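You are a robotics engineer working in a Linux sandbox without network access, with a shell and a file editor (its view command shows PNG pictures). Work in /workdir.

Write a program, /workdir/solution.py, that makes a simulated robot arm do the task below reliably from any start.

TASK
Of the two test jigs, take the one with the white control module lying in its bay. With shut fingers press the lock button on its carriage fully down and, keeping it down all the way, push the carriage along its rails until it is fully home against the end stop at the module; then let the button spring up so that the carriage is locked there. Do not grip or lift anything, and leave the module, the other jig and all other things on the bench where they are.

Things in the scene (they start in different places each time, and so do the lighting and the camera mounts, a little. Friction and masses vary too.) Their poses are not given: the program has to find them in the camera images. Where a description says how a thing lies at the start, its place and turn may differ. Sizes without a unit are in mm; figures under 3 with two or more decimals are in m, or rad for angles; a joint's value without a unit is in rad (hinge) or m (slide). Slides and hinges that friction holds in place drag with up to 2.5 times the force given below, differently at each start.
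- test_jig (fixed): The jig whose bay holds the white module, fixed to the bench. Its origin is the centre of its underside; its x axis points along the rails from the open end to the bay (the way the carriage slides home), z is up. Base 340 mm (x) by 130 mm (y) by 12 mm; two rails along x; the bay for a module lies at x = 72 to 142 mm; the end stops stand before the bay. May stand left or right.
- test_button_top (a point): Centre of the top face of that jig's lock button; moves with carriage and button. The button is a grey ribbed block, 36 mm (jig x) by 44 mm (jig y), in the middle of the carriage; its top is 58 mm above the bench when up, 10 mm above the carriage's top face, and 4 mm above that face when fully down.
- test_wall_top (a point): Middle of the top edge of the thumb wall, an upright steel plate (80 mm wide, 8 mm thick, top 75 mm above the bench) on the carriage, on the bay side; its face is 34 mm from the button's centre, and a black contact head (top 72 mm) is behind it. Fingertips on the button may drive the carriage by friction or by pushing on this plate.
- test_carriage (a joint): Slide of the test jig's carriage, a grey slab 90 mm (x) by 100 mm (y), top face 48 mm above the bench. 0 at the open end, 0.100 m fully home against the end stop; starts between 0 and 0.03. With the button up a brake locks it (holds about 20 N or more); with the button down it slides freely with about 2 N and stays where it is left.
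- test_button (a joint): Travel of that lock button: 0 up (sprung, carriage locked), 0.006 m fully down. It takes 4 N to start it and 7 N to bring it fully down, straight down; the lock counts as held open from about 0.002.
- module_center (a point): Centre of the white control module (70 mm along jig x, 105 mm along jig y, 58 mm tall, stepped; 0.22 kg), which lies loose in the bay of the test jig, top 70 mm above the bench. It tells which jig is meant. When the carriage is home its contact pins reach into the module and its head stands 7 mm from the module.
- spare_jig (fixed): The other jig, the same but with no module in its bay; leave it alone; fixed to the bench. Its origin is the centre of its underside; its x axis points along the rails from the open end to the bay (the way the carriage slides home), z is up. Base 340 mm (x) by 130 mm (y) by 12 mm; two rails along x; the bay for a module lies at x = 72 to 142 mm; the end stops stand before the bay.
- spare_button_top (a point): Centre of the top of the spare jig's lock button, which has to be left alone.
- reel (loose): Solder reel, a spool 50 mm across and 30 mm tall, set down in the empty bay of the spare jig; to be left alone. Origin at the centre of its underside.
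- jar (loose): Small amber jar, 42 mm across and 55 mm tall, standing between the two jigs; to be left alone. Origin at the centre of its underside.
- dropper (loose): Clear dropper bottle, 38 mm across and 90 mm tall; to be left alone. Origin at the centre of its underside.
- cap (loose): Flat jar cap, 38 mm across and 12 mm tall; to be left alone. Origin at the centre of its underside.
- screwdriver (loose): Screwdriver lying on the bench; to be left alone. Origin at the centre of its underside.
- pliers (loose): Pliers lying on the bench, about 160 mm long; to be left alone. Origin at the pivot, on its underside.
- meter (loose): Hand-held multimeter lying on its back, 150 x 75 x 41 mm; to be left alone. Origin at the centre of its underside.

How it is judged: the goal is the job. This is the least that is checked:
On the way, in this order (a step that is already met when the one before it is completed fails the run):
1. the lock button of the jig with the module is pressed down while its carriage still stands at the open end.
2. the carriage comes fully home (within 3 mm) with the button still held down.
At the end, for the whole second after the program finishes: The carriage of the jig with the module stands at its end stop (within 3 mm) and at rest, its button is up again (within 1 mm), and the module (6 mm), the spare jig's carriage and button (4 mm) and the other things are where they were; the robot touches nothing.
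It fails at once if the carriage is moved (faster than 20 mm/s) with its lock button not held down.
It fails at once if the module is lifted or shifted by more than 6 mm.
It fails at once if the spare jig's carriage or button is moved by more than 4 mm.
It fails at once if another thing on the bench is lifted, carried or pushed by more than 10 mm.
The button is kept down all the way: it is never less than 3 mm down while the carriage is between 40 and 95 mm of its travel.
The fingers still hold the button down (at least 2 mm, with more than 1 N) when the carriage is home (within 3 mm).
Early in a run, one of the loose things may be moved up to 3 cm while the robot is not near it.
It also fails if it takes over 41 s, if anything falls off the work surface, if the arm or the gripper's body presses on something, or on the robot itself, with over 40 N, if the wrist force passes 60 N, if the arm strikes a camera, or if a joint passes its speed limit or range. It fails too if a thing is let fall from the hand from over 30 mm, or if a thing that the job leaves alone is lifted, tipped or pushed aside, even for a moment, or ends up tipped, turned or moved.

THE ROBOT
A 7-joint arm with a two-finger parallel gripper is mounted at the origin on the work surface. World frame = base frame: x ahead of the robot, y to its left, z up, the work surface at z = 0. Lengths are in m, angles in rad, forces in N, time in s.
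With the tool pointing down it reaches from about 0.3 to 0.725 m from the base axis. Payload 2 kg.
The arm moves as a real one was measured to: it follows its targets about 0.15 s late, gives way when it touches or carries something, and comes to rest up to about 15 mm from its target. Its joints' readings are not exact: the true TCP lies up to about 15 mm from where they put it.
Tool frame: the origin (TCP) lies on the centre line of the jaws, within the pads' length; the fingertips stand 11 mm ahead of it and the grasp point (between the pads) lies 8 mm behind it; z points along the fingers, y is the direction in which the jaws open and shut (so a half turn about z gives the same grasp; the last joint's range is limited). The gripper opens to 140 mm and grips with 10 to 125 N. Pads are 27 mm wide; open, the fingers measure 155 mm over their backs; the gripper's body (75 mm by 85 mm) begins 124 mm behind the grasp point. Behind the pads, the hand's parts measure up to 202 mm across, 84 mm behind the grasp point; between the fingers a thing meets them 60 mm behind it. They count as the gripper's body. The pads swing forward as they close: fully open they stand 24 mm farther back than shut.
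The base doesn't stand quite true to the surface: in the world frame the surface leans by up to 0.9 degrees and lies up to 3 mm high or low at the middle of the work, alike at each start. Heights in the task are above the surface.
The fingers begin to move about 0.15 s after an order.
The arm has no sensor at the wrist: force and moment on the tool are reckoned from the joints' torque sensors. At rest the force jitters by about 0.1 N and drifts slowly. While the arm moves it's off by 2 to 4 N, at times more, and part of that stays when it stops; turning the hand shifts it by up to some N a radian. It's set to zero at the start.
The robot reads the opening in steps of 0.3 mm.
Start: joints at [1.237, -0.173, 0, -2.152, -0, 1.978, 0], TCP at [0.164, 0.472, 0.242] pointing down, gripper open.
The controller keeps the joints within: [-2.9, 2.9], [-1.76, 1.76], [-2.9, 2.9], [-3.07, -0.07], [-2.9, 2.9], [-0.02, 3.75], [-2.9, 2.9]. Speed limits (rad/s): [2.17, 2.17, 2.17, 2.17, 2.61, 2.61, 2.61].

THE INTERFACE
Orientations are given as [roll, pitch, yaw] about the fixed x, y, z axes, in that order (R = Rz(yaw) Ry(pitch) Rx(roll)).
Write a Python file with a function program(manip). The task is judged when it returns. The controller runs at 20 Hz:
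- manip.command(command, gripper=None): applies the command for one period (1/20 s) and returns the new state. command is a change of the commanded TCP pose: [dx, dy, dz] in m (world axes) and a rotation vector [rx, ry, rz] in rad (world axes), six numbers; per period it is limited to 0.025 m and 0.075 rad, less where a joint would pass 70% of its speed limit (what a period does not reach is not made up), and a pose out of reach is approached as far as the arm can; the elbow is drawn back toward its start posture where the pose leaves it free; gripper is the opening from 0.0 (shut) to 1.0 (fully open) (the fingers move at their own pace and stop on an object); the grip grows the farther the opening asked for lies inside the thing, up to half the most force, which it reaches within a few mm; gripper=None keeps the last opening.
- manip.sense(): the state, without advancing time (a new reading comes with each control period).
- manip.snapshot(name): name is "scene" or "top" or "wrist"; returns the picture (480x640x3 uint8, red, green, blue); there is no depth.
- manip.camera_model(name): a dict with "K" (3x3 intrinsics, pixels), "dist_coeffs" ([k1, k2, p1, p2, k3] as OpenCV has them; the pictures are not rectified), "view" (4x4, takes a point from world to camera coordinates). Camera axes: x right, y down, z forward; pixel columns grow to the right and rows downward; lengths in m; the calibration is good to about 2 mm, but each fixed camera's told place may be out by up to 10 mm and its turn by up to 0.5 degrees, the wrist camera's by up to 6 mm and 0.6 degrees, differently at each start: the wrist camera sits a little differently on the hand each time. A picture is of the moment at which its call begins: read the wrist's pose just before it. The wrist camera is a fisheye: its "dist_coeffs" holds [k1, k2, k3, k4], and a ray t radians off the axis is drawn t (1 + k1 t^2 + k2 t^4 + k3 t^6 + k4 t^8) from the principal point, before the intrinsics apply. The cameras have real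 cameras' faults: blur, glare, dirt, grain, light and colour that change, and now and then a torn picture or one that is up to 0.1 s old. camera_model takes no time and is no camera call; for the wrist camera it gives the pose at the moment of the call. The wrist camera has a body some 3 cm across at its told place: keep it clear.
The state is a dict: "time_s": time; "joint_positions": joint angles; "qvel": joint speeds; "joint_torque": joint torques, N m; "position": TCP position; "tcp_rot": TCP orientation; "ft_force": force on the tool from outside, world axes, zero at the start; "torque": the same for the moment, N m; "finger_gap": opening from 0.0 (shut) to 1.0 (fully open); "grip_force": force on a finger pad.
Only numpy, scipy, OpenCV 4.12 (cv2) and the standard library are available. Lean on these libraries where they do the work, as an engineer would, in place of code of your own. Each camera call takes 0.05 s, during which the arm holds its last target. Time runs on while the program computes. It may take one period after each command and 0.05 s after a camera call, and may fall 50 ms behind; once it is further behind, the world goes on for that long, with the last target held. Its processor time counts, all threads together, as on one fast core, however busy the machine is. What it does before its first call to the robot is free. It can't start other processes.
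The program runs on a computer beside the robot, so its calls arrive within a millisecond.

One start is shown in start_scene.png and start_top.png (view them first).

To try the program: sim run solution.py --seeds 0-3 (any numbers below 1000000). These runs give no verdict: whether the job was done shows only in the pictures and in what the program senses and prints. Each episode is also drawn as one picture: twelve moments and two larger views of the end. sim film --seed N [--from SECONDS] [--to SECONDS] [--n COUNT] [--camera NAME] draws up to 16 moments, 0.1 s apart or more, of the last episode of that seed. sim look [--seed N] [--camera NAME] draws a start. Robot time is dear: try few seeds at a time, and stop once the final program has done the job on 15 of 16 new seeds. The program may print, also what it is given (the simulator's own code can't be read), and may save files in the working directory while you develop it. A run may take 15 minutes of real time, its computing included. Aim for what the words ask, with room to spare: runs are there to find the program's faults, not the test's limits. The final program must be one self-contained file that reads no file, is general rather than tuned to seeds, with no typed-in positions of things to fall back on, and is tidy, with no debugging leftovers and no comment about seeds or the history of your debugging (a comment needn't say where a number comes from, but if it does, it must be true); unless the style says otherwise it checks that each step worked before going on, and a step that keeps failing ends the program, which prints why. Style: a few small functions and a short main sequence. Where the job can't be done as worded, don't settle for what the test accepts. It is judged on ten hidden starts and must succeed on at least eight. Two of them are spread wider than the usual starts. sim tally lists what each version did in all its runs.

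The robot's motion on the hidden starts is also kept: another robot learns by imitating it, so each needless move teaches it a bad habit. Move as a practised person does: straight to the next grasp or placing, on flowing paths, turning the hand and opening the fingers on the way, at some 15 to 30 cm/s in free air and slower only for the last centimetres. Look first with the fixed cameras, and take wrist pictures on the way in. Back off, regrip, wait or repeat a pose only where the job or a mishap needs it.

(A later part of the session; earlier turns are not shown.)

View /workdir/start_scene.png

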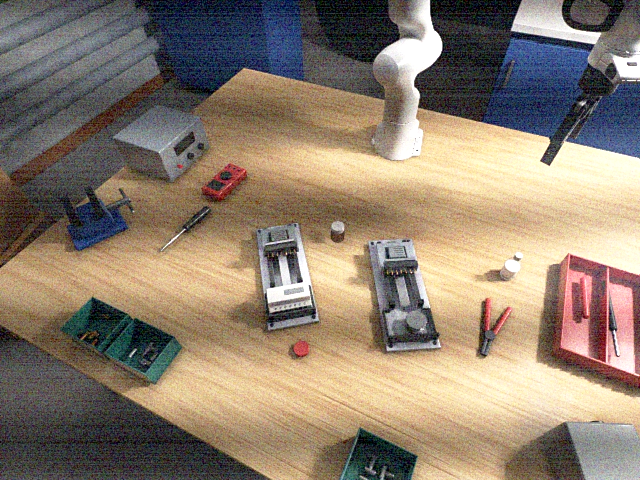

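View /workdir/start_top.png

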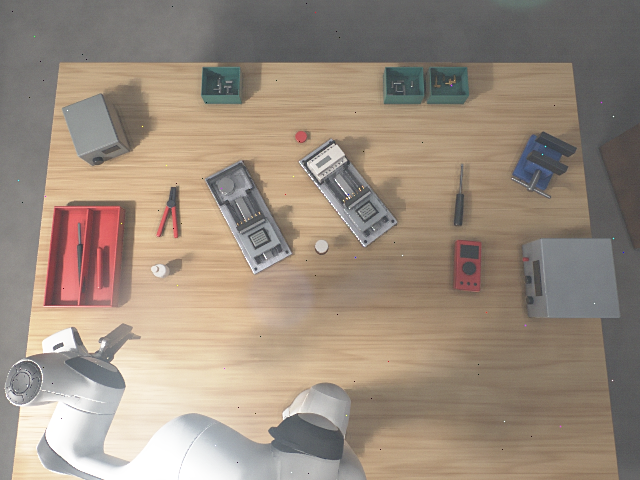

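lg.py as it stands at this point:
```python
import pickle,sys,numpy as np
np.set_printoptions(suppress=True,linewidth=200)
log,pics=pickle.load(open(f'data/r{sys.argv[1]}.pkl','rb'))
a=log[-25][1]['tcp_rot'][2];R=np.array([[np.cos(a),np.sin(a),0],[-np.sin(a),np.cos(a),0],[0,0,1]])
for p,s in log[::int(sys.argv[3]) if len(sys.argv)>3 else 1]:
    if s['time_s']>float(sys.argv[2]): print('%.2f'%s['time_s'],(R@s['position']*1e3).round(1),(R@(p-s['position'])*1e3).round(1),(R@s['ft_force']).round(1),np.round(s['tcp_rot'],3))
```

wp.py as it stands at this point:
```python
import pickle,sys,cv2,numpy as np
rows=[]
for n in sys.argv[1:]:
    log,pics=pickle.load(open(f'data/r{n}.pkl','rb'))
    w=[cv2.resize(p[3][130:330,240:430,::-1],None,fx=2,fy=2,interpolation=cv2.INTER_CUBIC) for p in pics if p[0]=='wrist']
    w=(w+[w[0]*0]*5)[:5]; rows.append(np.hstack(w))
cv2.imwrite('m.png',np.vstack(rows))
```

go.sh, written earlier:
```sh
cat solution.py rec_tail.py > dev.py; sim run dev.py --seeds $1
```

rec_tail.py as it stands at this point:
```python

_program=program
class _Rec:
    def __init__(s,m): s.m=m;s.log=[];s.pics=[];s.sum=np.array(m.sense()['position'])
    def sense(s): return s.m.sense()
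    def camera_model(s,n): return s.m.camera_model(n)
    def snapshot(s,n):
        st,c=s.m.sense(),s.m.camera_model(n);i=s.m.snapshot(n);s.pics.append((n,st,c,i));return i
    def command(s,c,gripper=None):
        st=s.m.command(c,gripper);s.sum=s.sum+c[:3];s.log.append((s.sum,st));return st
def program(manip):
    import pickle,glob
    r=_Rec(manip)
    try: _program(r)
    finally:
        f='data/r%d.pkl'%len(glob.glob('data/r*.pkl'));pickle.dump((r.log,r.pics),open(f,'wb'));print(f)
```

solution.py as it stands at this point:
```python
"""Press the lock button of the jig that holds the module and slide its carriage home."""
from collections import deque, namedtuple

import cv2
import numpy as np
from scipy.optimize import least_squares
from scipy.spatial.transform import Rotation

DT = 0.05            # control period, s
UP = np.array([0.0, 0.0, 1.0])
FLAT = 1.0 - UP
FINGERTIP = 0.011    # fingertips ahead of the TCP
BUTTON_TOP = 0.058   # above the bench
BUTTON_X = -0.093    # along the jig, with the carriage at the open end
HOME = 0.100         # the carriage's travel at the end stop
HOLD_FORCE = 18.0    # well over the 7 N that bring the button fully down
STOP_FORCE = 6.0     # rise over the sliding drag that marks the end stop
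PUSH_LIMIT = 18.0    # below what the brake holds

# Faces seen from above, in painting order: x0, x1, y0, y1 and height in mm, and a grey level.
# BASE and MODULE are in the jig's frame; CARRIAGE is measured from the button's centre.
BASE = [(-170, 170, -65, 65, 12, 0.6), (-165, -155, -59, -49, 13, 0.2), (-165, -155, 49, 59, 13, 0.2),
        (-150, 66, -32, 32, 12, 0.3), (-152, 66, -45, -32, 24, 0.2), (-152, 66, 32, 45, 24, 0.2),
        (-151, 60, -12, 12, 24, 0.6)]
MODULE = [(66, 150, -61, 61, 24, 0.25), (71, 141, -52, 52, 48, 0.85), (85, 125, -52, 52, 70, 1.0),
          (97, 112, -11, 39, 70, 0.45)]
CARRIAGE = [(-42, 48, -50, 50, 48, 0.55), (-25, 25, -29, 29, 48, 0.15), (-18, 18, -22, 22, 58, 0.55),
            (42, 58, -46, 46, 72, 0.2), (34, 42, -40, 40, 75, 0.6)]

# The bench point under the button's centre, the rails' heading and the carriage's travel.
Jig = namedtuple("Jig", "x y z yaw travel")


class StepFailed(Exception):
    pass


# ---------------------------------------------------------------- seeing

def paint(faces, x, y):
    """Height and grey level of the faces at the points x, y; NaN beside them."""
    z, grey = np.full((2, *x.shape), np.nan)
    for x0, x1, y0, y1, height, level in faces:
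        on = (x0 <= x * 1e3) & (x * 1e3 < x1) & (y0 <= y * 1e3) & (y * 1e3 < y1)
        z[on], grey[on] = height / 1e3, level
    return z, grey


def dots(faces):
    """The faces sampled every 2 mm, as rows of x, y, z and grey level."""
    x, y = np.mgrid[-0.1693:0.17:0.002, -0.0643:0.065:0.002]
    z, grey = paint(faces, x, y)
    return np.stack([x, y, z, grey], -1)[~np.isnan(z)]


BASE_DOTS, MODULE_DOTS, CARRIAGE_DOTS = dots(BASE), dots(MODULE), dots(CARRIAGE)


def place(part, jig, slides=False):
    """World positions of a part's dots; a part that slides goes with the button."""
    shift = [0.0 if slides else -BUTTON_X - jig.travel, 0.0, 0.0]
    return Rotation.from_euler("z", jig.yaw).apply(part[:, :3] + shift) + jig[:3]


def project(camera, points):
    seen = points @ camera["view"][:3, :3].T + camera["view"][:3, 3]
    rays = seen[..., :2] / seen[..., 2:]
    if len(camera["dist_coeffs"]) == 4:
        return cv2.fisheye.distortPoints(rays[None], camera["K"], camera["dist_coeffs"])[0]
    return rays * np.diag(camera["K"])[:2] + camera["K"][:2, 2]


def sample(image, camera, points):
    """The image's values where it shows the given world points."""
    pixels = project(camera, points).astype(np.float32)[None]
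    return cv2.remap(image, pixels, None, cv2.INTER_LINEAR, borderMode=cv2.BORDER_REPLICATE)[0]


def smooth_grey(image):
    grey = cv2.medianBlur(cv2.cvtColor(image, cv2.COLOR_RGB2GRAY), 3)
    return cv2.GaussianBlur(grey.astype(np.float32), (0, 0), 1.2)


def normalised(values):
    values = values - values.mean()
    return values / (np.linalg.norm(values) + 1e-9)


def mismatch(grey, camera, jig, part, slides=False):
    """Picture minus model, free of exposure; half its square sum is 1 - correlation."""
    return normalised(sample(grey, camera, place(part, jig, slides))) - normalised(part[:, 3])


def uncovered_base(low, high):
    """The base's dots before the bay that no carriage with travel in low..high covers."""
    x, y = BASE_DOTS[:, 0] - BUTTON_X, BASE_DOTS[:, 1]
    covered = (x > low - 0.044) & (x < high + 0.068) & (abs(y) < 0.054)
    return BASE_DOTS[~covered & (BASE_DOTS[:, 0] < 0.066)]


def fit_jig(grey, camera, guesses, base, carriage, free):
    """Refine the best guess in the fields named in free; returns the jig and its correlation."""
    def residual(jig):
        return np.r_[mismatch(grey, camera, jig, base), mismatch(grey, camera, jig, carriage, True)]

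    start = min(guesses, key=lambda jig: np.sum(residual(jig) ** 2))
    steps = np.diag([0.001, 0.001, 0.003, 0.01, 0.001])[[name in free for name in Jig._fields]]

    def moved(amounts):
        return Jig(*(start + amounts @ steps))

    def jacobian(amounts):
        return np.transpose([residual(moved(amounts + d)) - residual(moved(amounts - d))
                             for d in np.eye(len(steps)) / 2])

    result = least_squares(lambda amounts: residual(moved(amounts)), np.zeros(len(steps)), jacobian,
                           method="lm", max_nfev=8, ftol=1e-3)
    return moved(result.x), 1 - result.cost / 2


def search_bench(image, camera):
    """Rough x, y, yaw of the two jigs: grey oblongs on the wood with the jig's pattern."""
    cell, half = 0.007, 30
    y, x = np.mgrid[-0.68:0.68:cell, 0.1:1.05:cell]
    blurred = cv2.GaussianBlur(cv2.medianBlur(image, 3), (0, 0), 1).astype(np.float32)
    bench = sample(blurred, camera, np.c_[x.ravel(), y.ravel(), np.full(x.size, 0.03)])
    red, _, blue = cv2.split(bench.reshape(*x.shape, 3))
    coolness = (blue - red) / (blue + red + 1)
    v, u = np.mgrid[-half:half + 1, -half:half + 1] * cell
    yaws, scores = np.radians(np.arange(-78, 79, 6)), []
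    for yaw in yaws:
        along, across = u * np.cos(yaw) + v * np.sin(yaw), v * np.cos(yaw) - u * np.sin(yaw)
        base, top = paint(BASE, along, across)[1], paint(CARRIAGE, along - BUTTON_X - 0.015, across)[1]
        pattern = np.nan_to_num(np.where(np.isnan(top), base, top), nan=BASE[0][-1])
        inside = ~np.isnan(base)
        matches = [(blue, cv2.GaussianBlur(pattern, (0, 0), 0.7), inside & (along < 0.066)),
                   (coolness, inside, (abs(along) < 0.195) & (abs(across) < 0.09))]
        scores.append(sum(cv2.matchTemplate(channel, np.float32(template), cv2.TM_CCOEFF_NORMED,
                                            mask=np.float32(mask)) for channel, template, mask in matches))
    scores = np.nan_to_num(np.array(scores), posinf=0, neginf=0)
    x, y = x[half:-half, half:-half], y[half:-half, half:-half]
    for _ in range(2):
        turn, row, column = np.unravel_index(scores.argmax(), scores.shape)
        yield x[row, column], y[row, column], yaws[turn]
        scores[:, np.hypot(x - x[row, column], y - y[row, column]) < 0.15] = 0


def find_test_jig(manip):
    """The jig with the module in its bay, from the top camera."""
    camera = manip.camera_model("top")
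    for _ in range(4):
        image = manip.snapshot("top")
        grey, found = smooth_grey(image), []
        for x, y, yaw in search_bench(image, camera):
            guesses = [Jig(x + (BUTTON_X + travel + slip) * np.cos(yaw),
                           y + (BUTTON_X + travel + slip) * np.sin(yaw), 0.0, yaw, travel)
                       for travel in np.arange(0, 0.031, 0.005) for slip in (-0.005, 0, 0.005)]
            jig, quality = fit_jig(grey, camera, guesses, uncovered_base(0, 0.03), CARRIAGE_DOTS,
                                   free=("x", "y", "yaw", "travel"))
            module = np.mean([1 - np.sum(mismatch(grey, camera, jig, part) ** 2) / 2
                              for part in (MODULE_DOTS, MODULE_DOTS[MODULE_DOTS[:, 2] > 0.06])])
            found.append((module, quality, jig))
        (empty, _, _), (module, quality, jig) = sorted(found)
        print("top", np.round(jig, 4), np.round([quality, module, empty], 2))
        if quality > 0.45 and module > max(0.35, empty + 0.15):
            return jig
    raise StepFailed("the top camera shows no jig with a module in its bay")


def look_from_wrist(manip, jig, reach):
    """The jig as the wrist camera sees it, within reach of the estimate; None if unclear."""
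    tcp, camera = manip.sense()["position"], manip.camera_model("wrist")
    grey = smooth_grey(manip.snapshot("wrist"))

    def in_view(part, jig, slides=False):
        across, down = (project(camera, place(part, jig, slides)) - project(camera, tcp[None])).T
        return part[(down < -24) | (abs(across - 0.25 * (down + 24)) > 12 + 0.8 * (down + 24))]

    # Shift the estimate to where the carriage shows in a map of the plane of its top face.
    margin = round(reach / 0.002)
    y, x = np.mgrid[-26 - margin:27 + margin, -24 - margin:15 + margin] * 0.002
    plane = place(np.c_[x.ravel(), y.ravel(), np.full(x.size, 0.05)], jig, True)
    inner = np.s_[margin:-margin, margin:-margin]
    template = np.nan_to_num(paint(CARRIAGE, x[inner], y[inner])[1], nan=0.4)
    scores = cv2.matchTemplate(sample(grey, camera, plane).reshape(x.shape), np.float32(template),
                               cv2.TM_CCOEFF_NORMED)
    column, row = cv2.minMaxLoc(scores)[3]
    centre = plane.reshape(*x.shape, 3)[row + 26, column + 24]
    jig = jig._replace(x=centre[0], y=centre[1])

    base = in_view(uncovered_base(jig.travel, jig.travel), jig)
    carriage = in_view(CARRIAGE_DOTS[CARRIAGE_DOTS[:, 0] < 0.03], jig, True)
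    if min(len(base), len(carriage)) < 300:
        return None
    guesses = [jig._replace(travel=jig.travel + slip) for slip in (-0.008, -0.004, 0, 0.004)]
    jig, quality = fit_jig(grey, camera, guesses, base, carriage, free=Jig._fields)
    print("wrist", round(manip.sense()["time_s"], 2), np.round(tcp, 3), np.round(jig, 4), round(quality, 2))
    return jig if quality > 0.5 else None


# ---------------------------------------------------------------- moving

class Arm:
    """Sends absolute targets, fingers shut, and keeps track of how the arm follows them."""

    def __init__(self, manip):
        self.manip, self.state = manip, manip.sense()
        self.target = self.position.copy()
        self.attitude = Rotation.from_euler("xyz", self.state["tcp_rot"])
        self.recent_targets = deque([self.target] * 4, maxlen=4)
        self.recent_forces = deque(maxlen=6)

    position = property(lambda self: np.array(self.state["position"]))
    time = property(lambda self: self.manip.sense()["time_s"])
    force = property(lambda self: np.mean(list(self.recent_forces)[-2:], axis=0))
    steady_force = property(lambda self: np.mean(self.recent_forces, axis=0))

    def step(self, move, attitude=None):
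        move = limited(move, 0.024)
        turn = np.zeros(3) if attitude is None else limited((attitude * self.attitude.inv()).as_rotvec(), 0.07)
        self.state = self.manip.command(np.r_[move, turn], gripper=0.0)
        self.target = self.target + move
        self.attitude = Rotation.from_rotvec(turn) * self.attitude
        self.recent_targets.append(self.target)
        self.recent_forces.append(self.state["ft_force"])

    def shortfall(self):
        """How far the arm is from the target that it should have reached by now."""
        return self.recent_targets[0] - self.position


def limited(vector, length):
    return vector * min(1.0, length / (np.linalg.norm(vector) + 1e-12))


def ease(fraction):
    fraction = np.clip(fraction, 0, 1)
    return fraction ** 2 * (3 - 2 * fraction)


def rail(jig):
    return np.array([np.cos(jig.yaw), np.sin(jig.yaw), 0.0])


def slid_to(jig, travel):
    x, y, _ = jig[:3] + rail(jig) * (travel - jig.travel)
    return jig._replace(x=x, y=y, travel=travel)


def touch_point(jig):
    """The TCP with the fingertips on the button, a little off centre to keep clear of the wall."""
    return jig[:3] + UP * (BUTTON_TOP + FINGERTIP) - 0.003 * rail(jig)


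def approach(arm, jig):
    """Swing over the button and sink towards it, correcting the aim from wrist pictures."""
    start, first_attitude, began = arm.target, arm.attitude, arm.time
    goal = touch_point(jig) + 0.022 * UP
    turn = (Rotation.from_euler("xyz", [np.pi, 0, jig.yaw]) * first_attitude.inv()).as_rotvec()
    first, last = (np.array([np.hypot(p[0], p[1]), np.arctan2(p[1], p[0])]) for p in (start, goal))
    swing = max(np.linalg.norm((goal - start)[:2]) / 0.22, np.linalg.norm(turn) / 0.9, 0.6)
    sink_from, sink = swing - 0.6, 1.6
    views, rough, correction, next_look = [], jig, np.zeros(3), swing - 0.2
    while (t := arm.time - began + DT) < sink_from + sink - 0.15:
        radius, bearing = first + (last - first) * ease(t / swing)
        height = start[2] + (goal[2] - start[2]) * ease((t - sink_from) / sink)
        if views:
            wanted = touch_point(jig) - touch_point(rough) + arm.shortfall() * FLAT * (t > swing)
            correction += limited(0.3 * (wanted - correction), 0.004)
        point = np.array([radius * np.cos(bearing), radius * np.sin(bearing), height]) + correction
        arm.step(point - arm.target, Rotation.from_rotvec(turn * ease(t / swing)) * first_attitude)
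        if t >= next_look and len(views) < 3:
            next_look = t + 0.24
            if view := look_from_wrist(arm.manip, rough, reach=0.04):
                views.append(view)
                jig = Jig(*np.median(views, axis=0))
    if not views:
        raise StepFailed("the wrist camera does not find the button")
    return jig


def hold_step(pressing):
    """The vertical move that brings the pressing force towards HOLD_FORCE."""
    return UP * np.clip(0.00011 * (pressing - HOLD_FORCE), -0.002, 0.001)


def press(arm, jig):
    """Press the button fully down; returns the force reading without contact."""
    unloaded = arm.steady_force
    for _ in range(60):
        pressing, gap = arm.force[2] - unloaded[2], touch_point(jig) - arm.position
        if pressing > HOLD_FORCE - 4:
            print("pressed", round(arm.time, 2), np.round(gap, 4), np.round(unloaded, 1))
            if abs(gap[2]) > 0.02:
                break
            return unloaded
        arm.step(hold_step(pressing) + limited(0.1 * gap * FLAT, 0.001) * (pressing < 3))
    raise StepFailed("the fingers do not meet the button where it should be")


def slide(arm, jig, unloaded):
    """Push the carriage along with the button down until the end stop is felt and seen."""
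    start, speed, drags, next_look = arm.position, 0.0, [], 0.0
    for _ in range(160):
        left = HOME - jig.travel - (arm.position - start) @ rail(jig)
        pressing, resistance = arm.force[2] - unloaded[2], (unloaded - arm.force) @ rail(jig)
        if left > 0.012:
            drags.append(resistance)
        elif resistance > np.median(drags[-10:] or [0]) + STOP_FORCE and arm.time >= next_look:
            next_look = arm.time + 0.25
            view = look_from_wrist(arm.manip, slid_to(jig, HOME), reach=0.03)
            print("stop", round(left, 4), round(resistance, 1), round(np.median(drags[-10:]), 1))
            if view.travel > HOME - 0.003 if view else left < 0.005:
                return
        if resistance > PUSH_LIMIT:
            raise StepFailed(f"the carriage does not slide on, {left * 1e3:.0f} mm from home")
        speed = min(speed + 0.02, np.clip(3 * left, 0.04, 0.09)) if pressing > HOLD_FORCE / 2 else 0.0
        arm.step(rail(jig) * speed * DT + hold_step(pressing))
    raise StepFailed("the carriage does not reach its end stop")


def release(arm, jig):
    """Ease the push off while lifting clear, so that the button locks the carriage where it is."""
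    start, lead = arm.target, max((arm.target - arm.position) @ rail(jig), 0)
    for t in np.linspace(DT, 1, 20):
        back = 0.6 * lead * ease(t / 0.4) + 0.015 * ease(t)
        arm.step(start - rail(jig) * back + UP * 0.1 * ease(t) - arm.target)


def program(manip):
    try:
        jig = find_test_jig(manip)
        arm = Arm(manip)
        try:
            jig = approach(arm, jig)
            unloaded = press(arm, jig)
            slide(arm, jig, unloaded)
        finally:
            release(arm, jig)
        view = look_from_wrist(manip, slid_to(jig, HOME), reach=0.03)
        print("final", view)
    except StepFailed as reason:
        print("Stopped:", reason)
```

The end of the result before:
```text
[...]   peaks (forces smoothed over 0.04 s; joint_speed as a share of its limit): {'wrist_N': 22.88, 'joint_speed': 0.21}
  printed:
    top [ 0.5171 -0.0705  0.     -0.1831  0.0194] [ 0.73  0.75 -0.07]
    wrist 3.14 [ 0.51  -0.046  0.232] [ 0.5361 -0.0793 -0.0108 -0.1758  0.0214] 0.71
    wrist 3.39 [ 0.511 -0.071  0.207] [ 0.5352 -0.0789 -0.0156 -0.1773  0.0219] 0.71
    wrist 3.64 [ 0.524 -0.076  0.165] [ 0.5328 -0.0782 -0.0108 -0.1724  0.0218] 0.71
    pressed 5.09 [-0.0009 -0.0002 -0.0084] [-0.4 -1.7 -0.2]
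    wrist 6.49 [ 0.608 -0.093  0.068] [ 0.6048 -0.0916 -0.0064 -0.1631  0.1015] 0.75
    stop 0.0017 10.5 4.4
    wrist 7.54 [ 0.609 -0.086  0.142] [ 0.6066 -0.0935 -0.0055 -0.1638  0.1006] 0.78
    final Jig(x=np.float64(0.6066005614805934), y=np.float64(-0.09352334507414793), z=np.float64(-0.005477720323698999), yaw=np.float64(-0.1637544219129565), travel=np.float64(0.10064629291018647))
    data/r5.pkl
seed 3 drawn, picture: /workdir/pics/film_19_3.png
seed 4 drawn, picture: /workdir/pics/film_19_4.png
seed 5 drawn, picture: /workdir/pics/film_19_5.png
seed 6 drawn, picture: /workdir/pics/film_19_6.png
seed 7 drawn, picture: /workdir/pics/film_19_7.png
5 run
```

```bash
cd /workdir; python3 lg.py 3 2.9 2; python3 lg.py 4 4.0 2;python3 wp.py 1 2 3 4 5
```

View /workdir/m.png

```text
3.04 [405.6 492.6 152.9] [  6.8  12.2 -17.5] [ 2.4 -2.  -0.4] [ 3.118 -0.006 -0.508]
3.14 [408.8 494.7 140.2] [  4.8  10.1 -16.5] [ 3.4 -3.4  0.9] [ 3.115 -0.006 -0.51 ]
3.24 [411.5 495.6 128.1] [  2.5   9.7 -15. ] [ 3.8 -2.1  0.7] [ 3.113 -0.006 -0.513]
3.34 [413.5 496.5 117. ] [  0.3   8.8 -12.8] [ 3.8 -3.9 -0.4] [ 3.112 -0.005 -0.514]
3.44 [414.3 497.7 107.3] [-1.2  7.2 -9.9] [ 3.5 -3.5 -0.2] [ 3.111 -0.004 -0.513]
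3.54 [414.  498.7  99.4] [-1.4  6.  -5.9] [ 4.1 -3.6 -0.1] [ 3.111 -0.002 -0.512]
3.64 [413.3 499.1  94. ] [-0.9  5.  -4.5] [ 3.5 -4.1 -0.9] [ 3.112 -0.001 -0.512]
3.74 [412.5 499.2  90.8] [-0.3  4.4 -5.3] [ 2.4 -4.2  0. ] [ 3.115  0.001 -0.512]
3.84 [411.8 498.9  88. ] [ 0.4  4.1 -6.5] [ 3.1 -4.5 -0.6] [ 3.117  0.003 -0.512]
3.94 [411.2 498.5  84.5] [ 1.2  4.  -7. ] [ 2.  -2.8 -1.4] [ 3.119  0.005 -0.513]
4.04 [410.7 498.1  80.4] [ 1.9  4.  -6.9] [ 2.5 -3.1 -0.6] [ 3.121  0.007 -0.514]
4.14 [410.6 497.9  76.1] [ 2.4  3.8 -6.6] [ 2.8 -3.2  1.5] [ 3.122  0.008 -0.514]
4.24 [410.6 498.   73.9] [ 2.6  3.4 -8. ] [ 3.  -4.   4.4] [ 3.124  0.009 -0.515]
4.34 [410.6 498.   73.1] [  2.7   3.4 -10.2] [ 2.7 -4.2  5.3] [ 3.126  0.011 -0.516]
4.44 [410.6 498.   71.4] [  2.7   3.4 -11.4] [ 3.2 -5.1  6. ] [ 3.129  0.012 -0.517]
4.54 [410.7 498.2  69.9] [  2.5   3.2 -12.6] [ 1.5 -8.  12.7] [ 3.131  0.012 -0.518]
4.64 [410.7 498.1  69.8] [  2.6   3.3 -14. ] [ 2.  -7.5 15.2] [ 3.131  0.013 -0.518]
4.74 [410.7 498.   69.7] [  5.6   3.4 -14.6] [ 1.9 -7.4 15.8] [ 3.131  0.013 -0.518]
4.84 [410.8 498.   69.7] [ 12.4   3.5 -15. ] [ 0.6 -6.8 16.4] [ 3.131  0.014 -0.518]
4.94 [412.3 497.7  69.9] [ 19.9   3.8 -15.7] [-0.5 -5.2 12.2] [ 3.134  0.014 -0.521]
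5.04 [417.  497.6  70. ] [ 24.3   4.  -16.9] [-2.1 -4.2 11.9] [ 3.139  0.013 -0.528]
5.14 [425.7 497.7  70. ] [ 24.5   3.9 -18.2] [-2.5 -6.  13.4] [-3.14   0.01  -0.537]
5.24 [437.2 497.8  70. ] [ 22.1   4.  -19.3] [-1.1 -7.1 16.2] [-3.136  0.003 -0.547]
5.34 [449.2 497.8  70.1] [ 19.1   4.  -19.8] [-3.2 -7.  18.6] [-3.132 -0.005 -0.552]
5.44 [460.8 497.8  70.2] [ 16.5   4.1 -19.8] [-1.4 -6.5 19.1] [-3.13  -0.013 -0.553]
5.54 [470.7 497.7  70.3] [ 15.5   4.2 -19.7] [-0.9 -8.2 18.7] [-3.129 -0.017 -0.553]
5.64 [479.6 497.6  70.5] [ 15.7   4.4 -19.6] [ 0.6 -7.1 17.6] [-3.129 -0.018 -0.553]
5.74 [488.2 497.5  70.6] [ 15.1   4.5 -19.8] [-1.7 -6.6 18.4] [-3.13  -0.018 -0.553]
5.84 [496.8 497.5  70.7] [ 11.9   4.6 -19.9] [-0.8 -7.5 18.1] [-3.131 -0.018 -0.553]
5.94 [504.6 497.5  70.7] [  8.2   4.7 -20. ] [ 0.2 -7.2 18.1] [-3.132 -0.019 -0.553]
6.04 [505.2 497.5  70.7] [ 11.6   4.7 -20.1] [-4.6 -7.  20. ] [-3.137 -0.009 -0.552]
6.14 [505.4 497.4  70.8] [ 15.3   4.8 -20. ] [-5.3 -6.3 18.8] [-3.14  -0.002 -0.553]
6.24 [505.8 497.3  70.8] [ 19.    4.8 -19.8] [-6.8 -5.6 19.4] [ 3.14   0.005 -0.553]
6.39 [506.2 497.2  70.8] [ 19.9   5.  -19. ] [-9.3 -5.7 19.3] [ 3.137  0.016 -0.553]
6.49 [506.3 497.3  70.8] [ 15.6   4.9 -13.7] [-8.7 -6.7 18.7] [ 3.136  0.021 -0.553]
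6.59 [506.1 497.5  71. ] [ 9.8  4.6 -4.3] [-6.8 -7.9 15.8] [ 3.136  0.023 -0.553]
6.69 [505.9 497.8  71.5] [4.6 4.3 7.8] [-4.1 -8.1  7. ] [ 3.135  0.021 -0.55 ]
6.79 [506.  498.2  73.3] [ 1.8  3.9 20.3] [-2.  -6.9  3.4] [ 3.133  0.017 -0.544]
6.89 [507.9 501.2  81.8] [-2.3  0.8 26.7] [ 2.9 -3.3 -0.9] [ 3.14   0.006 -0.539]
6.99 [510.6 507.1  96.1] [-7.2 -5.1 26.9] [ 2.6 -3.  -0.5] [-3.129 -0.007 -0.535]
7.09 [510.1 509.4 112.2] [-8.5 -7.4 23.2] [ 1.9 -4.3  0.2] [-3.122 -0.013 -0.531]
7.19 [507.7 509.2 127.7] [-7.6 -7.2 17.4] [ 3.2 -4.9  1.4] [-3.121 -0.013 -0.528]
7.29 [505.3 508.5 139.9] [-5.9 -6.5 10.5] [ 2.4 -2.8  1.8] [-3.121 -0.012 -0.526]
4.03 [509.  -63.8 151.5] [  7.9   1.6 -21.6] [-0.1 -1.4 -2.5] [ 3.125  0.019 -0.254]
4.13 [510.5 -65.  137.9] [  6.4   2.8 -20.1] [ 0.3 -3.1 -0.5] [ 3.123  0.022 -0.254]
4.23 [510.8 -65.5 124.5] [  6.1   3.9 -17.7] [ 0.2 -2.4 -1. ] [ 3.124  0.022 -0.254]
4.33 [510.5 -65.3 112.2] [  6.6   4.1 -14.7] [-1.3 -3.9 -2.1] [ 3.125  0.023 -0.254]
4.43 [510.6 -64.4 102. ] [  6.7   3.6 -11.5] [-1.1 -3.3 -1. ] [ 3.125  0.023 -0.254]
4.53 [511.1 -63.8  94.1] [ 6.3  3.  -7.4] [-0.9 -3.5 -1.2] [ 3.125  0.022 -0.254]
4.63 [511.7 -63.7  88.7] [ 5.7  2.9 -5.9] [-0.4 -1.4 -0.8] [ 3.125  0.022 -0.254]
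4.73 [512.2 -63.9  85.3] [ 5.   3.  -6.4] [-0.9 -1.7 -0.9] [ 3.125  0.021 -0.254]
4.83 [512.3 -64.   82.3] [ 4.7  3.1 -7.3] [-1.3 -0.7 -0.1] [ 3.126  0.02  -0.254]
4.93 [511.9 -63.9  78.9] [ 4.9  3.1 -7.6] [-0.8 -1.7 -1.2] [ 3.126  0.02  -0.254]
5.03 [511.5 -63.8  75. ] [ 5.1  2.9 -7.6] [-0.4 -1.9 -2.2] [ 3.127  0.02  -0.254]
5.13 [511.4 -63.7  71.2] [ 5.2  2.8 -7.8] [ 0.4 -1.8  0.6] [ 3.127  0.02  -0.254]
5.23 [511.4 -63.7  69.1] [ 5.1  2.8 -9.3] [-0.7 -1.1  2.1] [ 3.127  0.02  -0.253]
5.33 [511.4 -63.7  67.8] [  5.1   2.8 -11.2] [-0.7 -1.2  3.4] [ 3.128  0.019 -0.253]
5.43 [511.4 -63.7  65.9] [  5.1   2.8 -12.3] [-0.7 -1.7  4.5] [ 3.129  0.018 -0.253]
5.53 [512.6 -63.7  65.6] [  3.9   2.7 -14.2] [-0.6 -1.6  8.6] [ 3.129  0.014 -0.253]
5.63 [513.4 -63.7  65.5] [  3.1   2.7 -15.7] [-0.5 -1.9 10. ] [ 3.13   0.012 -0.253]
5.73 [514.1 -63.7  65.5] [  2.5   2.7 -17.1] [-0.3 -1.8 12.2] [ 3.131  0.01  -0.254]
5.83 [514.8 -63.7  65.4] [  1.8   2.7 -18. ] [ 0.2 -2.1 13.2] [ 3.132  0.008 -0.254]
5.93 [515.4 -63.7  65.4] [  4.1   2.8 -18.8] [-0.5 -2.1 13.4] [ 3.132  0.005 -0.254]
6.03 [516.4 -63.7  65.3] [ 10.2   2.8 -19.4] [-1.2 -1.8 14.4] [ 3.133  0.003 -0.254]
6.13 [518.7 -63.6  65.4] [ 16.9   2.9 -20. ] [-2.7 -1.3 13.7] [ 3.133 -0.002 -0.254]
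6.23 [524.1 -63.7  65.5] [ 20.4   3.  -20.7] [-3.6 -2.7 15.3] [ 3.131 -0.005 -0.252]
6.33 [533.7 -63.7  65.6] [ 19.9   3.1 -21.1] [-2.7 -2.4 15.4] [ 3.129 -0.011 -0.251]
6.43 [545.3 -63.6  65.8] [ 17.3   3.2 -21.5] [-3.  -3.2 17. ] [ 3.128 -0.019 -0.251]
6.53 [557.2 -63.6  66. ] [ 14.3   3.3 -21.7] [-3.6 -1.4 18.8] [ 3.126 -0.027 -0.25 ]
6.63 [568.7 -63.6  66.3] [ 11.8   3.4 -21.6] [-2.5 -0.2 18.6] [ 3.125 -0.036 -0.25 ]
6.73 [578.8 -63.6  66.5] [  9.9   3.5 -21.4] [-3.  -1.5 18.2] [ 3.124 -0.04  -0.248]
6.83 [587.4 -63.6  66.7] [  6.5   3.6 -21.2] [-4.  -2.7 17.1] [ 3.124 -0.04  -0.247]
6.93 [591.4 -63.7  66.7] [  6.6   3.7 -21. ] [-5.3 -2.2 13.7] [ 3.125 -0.03  -0.247]
7.03 [591.8 -63.9  66.6] [ 10.1   3.9 -20.8] [-8.9 -3.1 20.6] [ 3.127 -0.019 -0.248]
7.18 [592.2 -63.9  66.6] [ 11.3   4.  -19.8] [-10.1  -4.   20. ] [ 3.129 -0.008 -0.248]
7.28 [592.3 -64.   66.7] [  8.5   4.  -14.5] [-9.3 -4.6 19.1] [ 3.13  -0.002 -0.249]
7.38 [592.2 -64.   66.8] [ 4.4  4.  -5.1] [-8.6 -4.4 16. ] [ 3.131 -0.001 -0.249]
7.48 [592.2 -64.1  67.2] [0.6 4.  7.1] [-6.2 -4.6  6.8] [ 3.132 -0.001 -0.25 ]
7.58 [592.2 -64.1  68.8] [-1.9  4.  19.8] [-3.8 -5.3  2.6] [ 3.133 -0.001 -0.25 ]
7.68 [593.4 -63.8  76.4] [-5.3  3.6 27.2] [ 0.  -1.9 -2.2] [ 3.135 -0.007 -0.251]
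7.78 [596.7 -61.5  89.7] [-10.8   1.4  28.2] [-0.  -1.8 -3.9] [ 3.139 -0.019 -0.248]
7.88 [596.5 -59.4 105.8] [-12.4  -0.8  24.6] [ 1.3 -1.7 -2.8] [-3.14  -0.023 -0.247]
7.98 [594.2 -58.8 121.7] [-11.5  -1.4  18.3] [ 0.1 -1.6 -2. ] [-3.137 -0.024 -0.247]
8.08 [591.2 -58.9 134.3] [-9.4 -1.3 11.1] [ 0.1 -2.6 -0.9] [-3.135 -0.024 -0.246]
```

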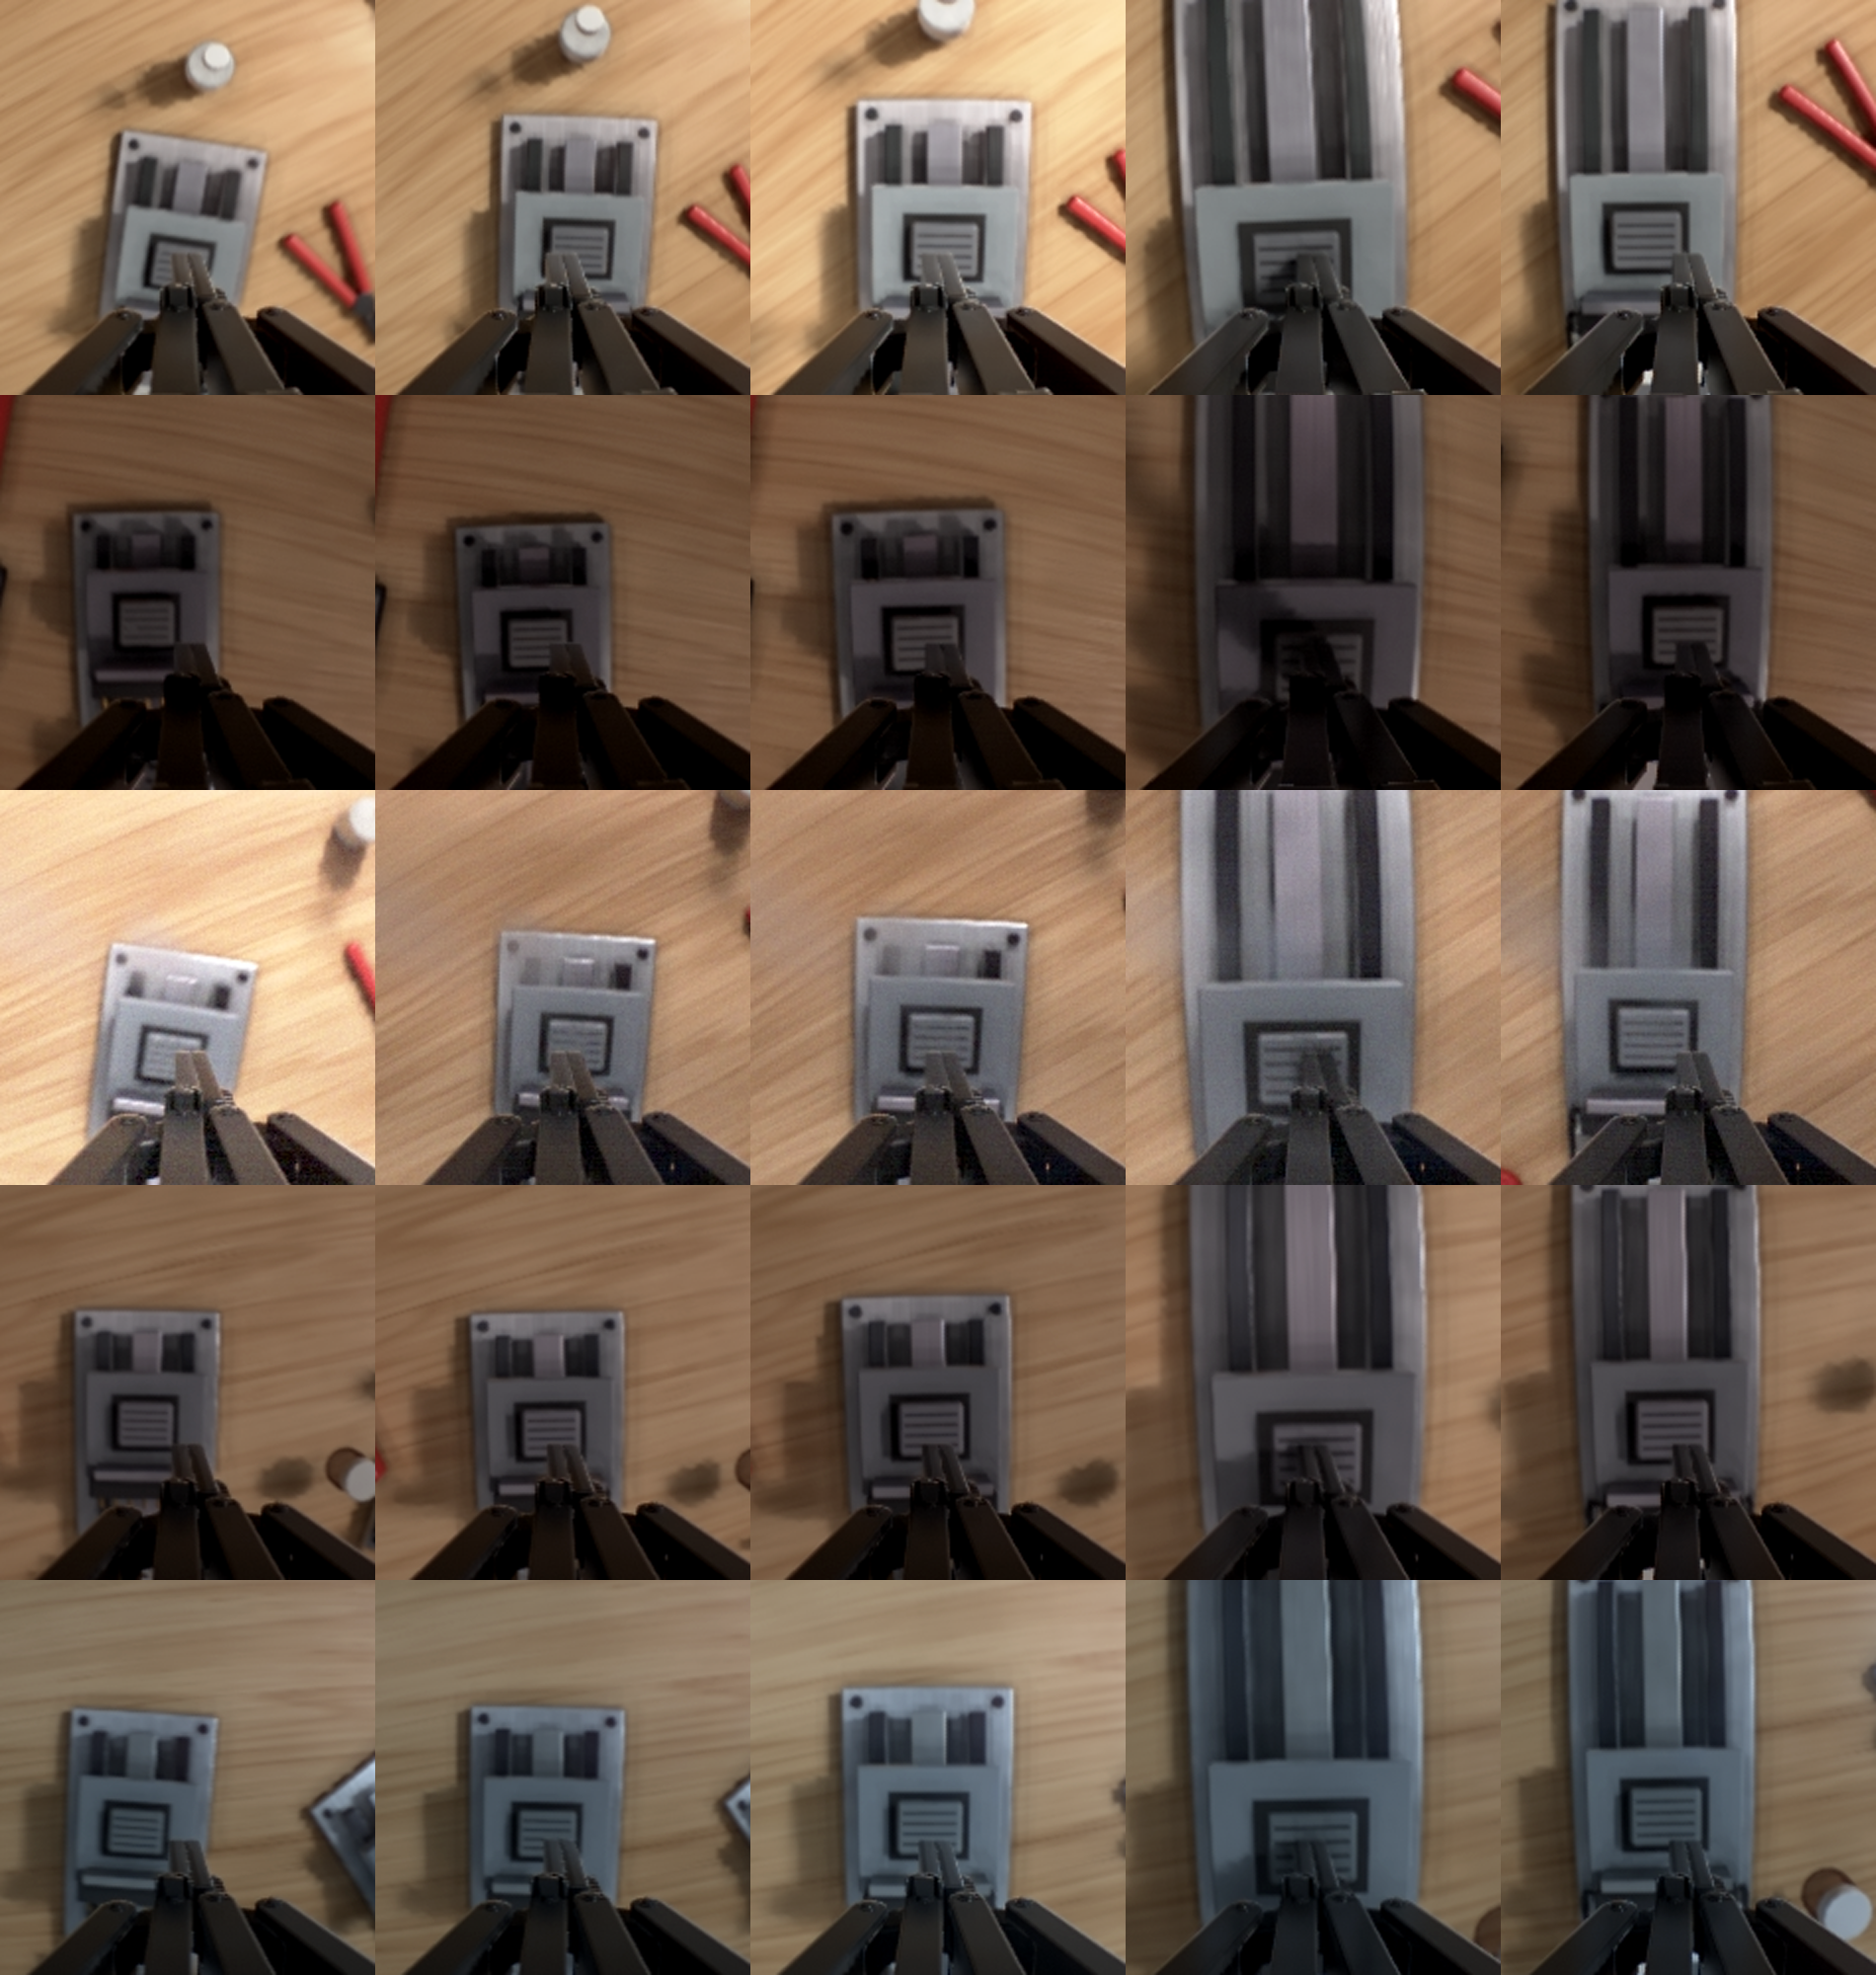

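```bash
cd /workdir; cat > ed.py <<'E'
import re
s=open('solution.py').read()
def rep(a,b):
    global s
    assert a in s,a
    s=s.replace(a,b)
s=re.sub(r' *print\("(top|wrist|pressed|stop)".*\n','',s)
i,j=s.index('def look_from_wrist'),s.index('# ---------------------------------------------------------------- moving')
s=s[:i]+'''def centre_on_carriage(grey, camera, jig):
    """Shift the estimate, by up to 44 mm, to where the carriage shows in a map of its top plane."""
    cell, margin = 0.002, 22
    y, x = np.mgrid[-26 - margin:27 + margin, -24 - margin:15 + margin] * cell
    plane = place(np.c_[x.ravel(), y.ravel(), np.full(x.size, 0.05)], jig, slides=True)
    template = np.nan_to_num(paint(CARRIAGE, x, y)[1], nan=0.4)[margin:-margin, margin:-margin]
    scores = cv2.matchTemplate(sample(grey, camera, plane).reshape(x.shape), np.float32(template),
                               cv2.TM_CCOEFF_NORMED)
    along, across = (np.array(cv2.minMaxLoc(scores)[3]) - margin) * cell
    return Jig(*place(np.array([[along, across, 0.0]]), jig, slides=True)[0], jig.yaw, jig.travel)


def look_from_wrist(manip, jig):
    """The jig as the wrist camera sees it near the estimate; None if the picture is unclear."""
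    tcp, camera = manip.sense()["position"], manip.camera_model("wrist")
    grey = smooth_grey(manip.snapshot("wrist"))
    jig = centre_on_carriage(grey, camera, jig)

    def in_view(part, slides=False):
        """The shut fingers hide a wedge of the picture that starts just above the TCP."""
        apex = project(camera, np.array([tcp])) - [0, 24]
        right, down = (project(camera, place(part, jig, slides)) - apex).T
        return part[(down < 0) | (abs(right - 0.25 * down) > 12 + 0.8 * down)]

    base = in_view(uncovered_base(jig.travel, jig.travel))
    carriage = in_view(CARRIAGE_DOTS[CARRIAGE_DOTS[:, 0] < 0.03], slides=True)
    if min(len(base), len(carriage)) < 300:
        return None
    guesses = [jig._replace(travel=jig.travel + slip) for slip in (-0.008, -0.004, 0, 0.004)]
    jig, quality = fit_jig(grey, camera, guesses, base, carriage, free=Jig._fields)
    return jig if quality > 0.45 else None


def looks_short_of_home(manip, jig):
    """Whether a clear wrist picture shows the carriage short of its end stop."""
    x, y, _ = jig[:3] + rail(jig) * (HOME - jig.travel)
    view = look_from_wrist(manip, jig._replace(x=x, y=y, travel=HOME))
    return view is not None and view.travel < HOME - 0.005


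'''+s[j:]
i,j=s.index('def rail(jig)'),s.index('def approach')
s=s[:i]+'''def touch_point(jig):
    """The TCP with the fingertips on the button, a little off centre to keep clear of the wall."""
    return np.array([jig.x, jig.y, BUTTON_TOP + FINGERTIP]) - 0.004 * rail(jig)


'''+s[j:]
rep('''def place(part''','''def rail(jig):
    """The direction in which the carriage slides home."""
    return np.array([np.cos(jig.yaw), np.sin(jig.yaw), 0.0])


def place(part''')
rep('''    goal = touch_point(jig) + 0.022 * UP
''','''    # Until the wrist camera has seen the button, aim a little past it so the fingers don't hide it.
    aim = touch_point(jig) + 0.012 * rail(jig)
    goal = aim + 0.018 * UP
''')
rep("touch_point(jig) - touch_point(rough) + arm","touch_point(jig) - aim + arm")
rep("rough, reach=0.04)","rough)")
rep('''        if pressing > HOLD_FORCE - 4:
            if abs(gap[2]) > 0.02:
                break
            return unloaded
''','''        if pressing > PRESSED_FORCE:
            if gap[2] < -0.012:
                raise StepFailed("the fingers meet something higher than the button")
            return unloaded
        if gap[2] > 0.025:
            break
''')
rep("the fingers do not meet the button where it should be","the fingers do not meet the button")
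rep('''HOLD_FORCE = 18.0    # well over the 7 N that bring the button fully down
''','''PRESSED_FORCE = 12   # the 7 N that bring the button fully down, plus the reading's error
HOLD_FORCE = 18      # kept on the button while sliding
''')
rep("STOP_FORCE = 6.0 ","STOP_FORCE = 6   ");rep("PUSH_LIMIT = 18.0","PUSH_LIMIT = 18  ")
rep('''            view = look_from_wrist(arm.manip, slid_to(jig, HOME), reach=0.03)
            if view.travel > HOME - 0.003 if view else left < 0.005:
''','''            if not looks_short_of_home(arm.manip, jig):
''')
rep('''def slide(''','''def reach_and_press(arm, jig):
    """Get the button down, with one more try from above after a miss."""
    for tries_left in (1, 0):
        try:
            jig = approach(arm, jig)
            return jig, press(arm, jig)
        except StepFailed:
            release(arm, jig)
            if not tries_left:
                raise


def slide(''')
s=s[:s.index('def program')]+'''def program(manip):
    try:
        jig = find_test_jig(manip)
        arm = Arm(manip)
        jig, unloaded = reach_and_press(arm, jig)
        try:
            slide(arm, jig, unloaded)
        finally:
            release(arm, jig)
        if looks_short_of_home(manip, jig):
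            raise StepFailed("the carriage has not stayed at its end stop")
        print("The carriage is home and the button released.")
    except StepFailed as reason:
        print("Stopped:", reason)
'''
open('solution.py','w').write(s)
t=open('rec_tail.py').read()
t=t.replace("f='data/r%d.pkl'%len(glob.glob('data/r*.pkl'))","f='data/r%d.pkl'%(r.pics[0][3].sum()%100000)")
t+='''
_fit=fit_jig
def fit_jig(*a,**k):
    j,q=_fit(*a,**k);print(len(k['free']),np.round(j,4),round(q,2));return j,q
'''
open('rec_tail.py','w').write(t)
E
python3 ed.py; sh go.sh 9-11
```

```text
seed 9: ran (9.66 s, 0.21 s of it while the program computed)
  peaks (forces smoothed over 0.04 s; joint_speed as a share of its limit): {'wrist_N': 24.45, 'joint_speed': 0.22}
  printed:
    4 [0.5356 0.1873 0.     0.1058 0.0089] 0.62
    4 [ 0.5778 -0.2134  0.     -0.1223  0.0194] 0.74
    5 [ 0.5783 -0.2272 -0.0027 -0.104   0.0199] 0.73
    5 [ 0.5784 -0.2271 -0.0093 -0.1118  0.021 ] 0.72
    5 [ 0.5782 -0.2262 -0.0094 -0.1133  0.0212] 0.74
    5 [ 0.6563 -0.2326 -0.0047 -0.1031  0.1031] 0.76
    5 [ 0.656  -0.2345 -0.0023 -0.1037  0.1016] 0.79
    The carriage is home and the button released.
    data/r57876.pkl
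seed 10: ran (8.67 s, 0.17 s of it while the program computed)
  peaks (forces smoothed over 0.04 s; joint_speed as a share of its limit): {'wrist_N': 24.0, 'joint_speed': 0.18}
  printed:
    4 [ 0.5351 -0.2239  0.      0.1747  0.0038] 0.7
    4 [ 0.6105  0.1246  0.     -0.6459  0.0179] 0.72
    5 [ 0.6302  0.1092 -0.0094 -0.6393  0.0187] 0.73
    5 [ 0.6298  0.1077 -0.0109 -0.636   0.0187] 0.77
    5 [ 0.6271  0.1098 -0.008  -0.6349  0.0194] 0.75
    5 [ 0.6868  0.0633 -0.0061 -0.6256  0.0997] 0.79
    5 [ 0.6884  0.0623 -0.0036 -0.6245  0.099 ] 0.79
    The carriage is home and the button released.
    data/r12718.pkl
seed 11: ran (7.62 s, 0.17 s of it while the program computed)
  peaks (forces smoothed over 0.04 s; joint_speed as a share of its limit): {'wrist_N': 23.86, 'joint_speed': 0.3}
  printed:
    4 [ 0.5185 -0.1638  0.     -0.6192  0.0198] 0.71
    4 [ 0.3987  0.3159  0.     -0.1676  0.0129] 0.66
    5 [ 0.4412  0.3236 -0.0291 -0.1903  0.0145] 0.63
    5 [ 0.4372  0.3224 -0.0196 -0.1649  0.0142] 0.64
    5 [ 0.4351  0.3213 -0.0131 -0.164   0.0142] 0.63
    5 [ 0.5159  0.3038 -0.008  -0.1589  0.1042] 0.66
    5 [ 0.5181  0.304  -0.0083 -0.1607  0.1033] 0.74
    The carriage is home and the button released.
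    data/r23342.pkl
seed 9 drawn, picture: /workdir/pics/film_22_9.png
seed 10 drawn, picture: /workdir/pics/film_22_10.png
seed 11 drawn, picture: /workdir/pics/film_22_11.png
3 run
```

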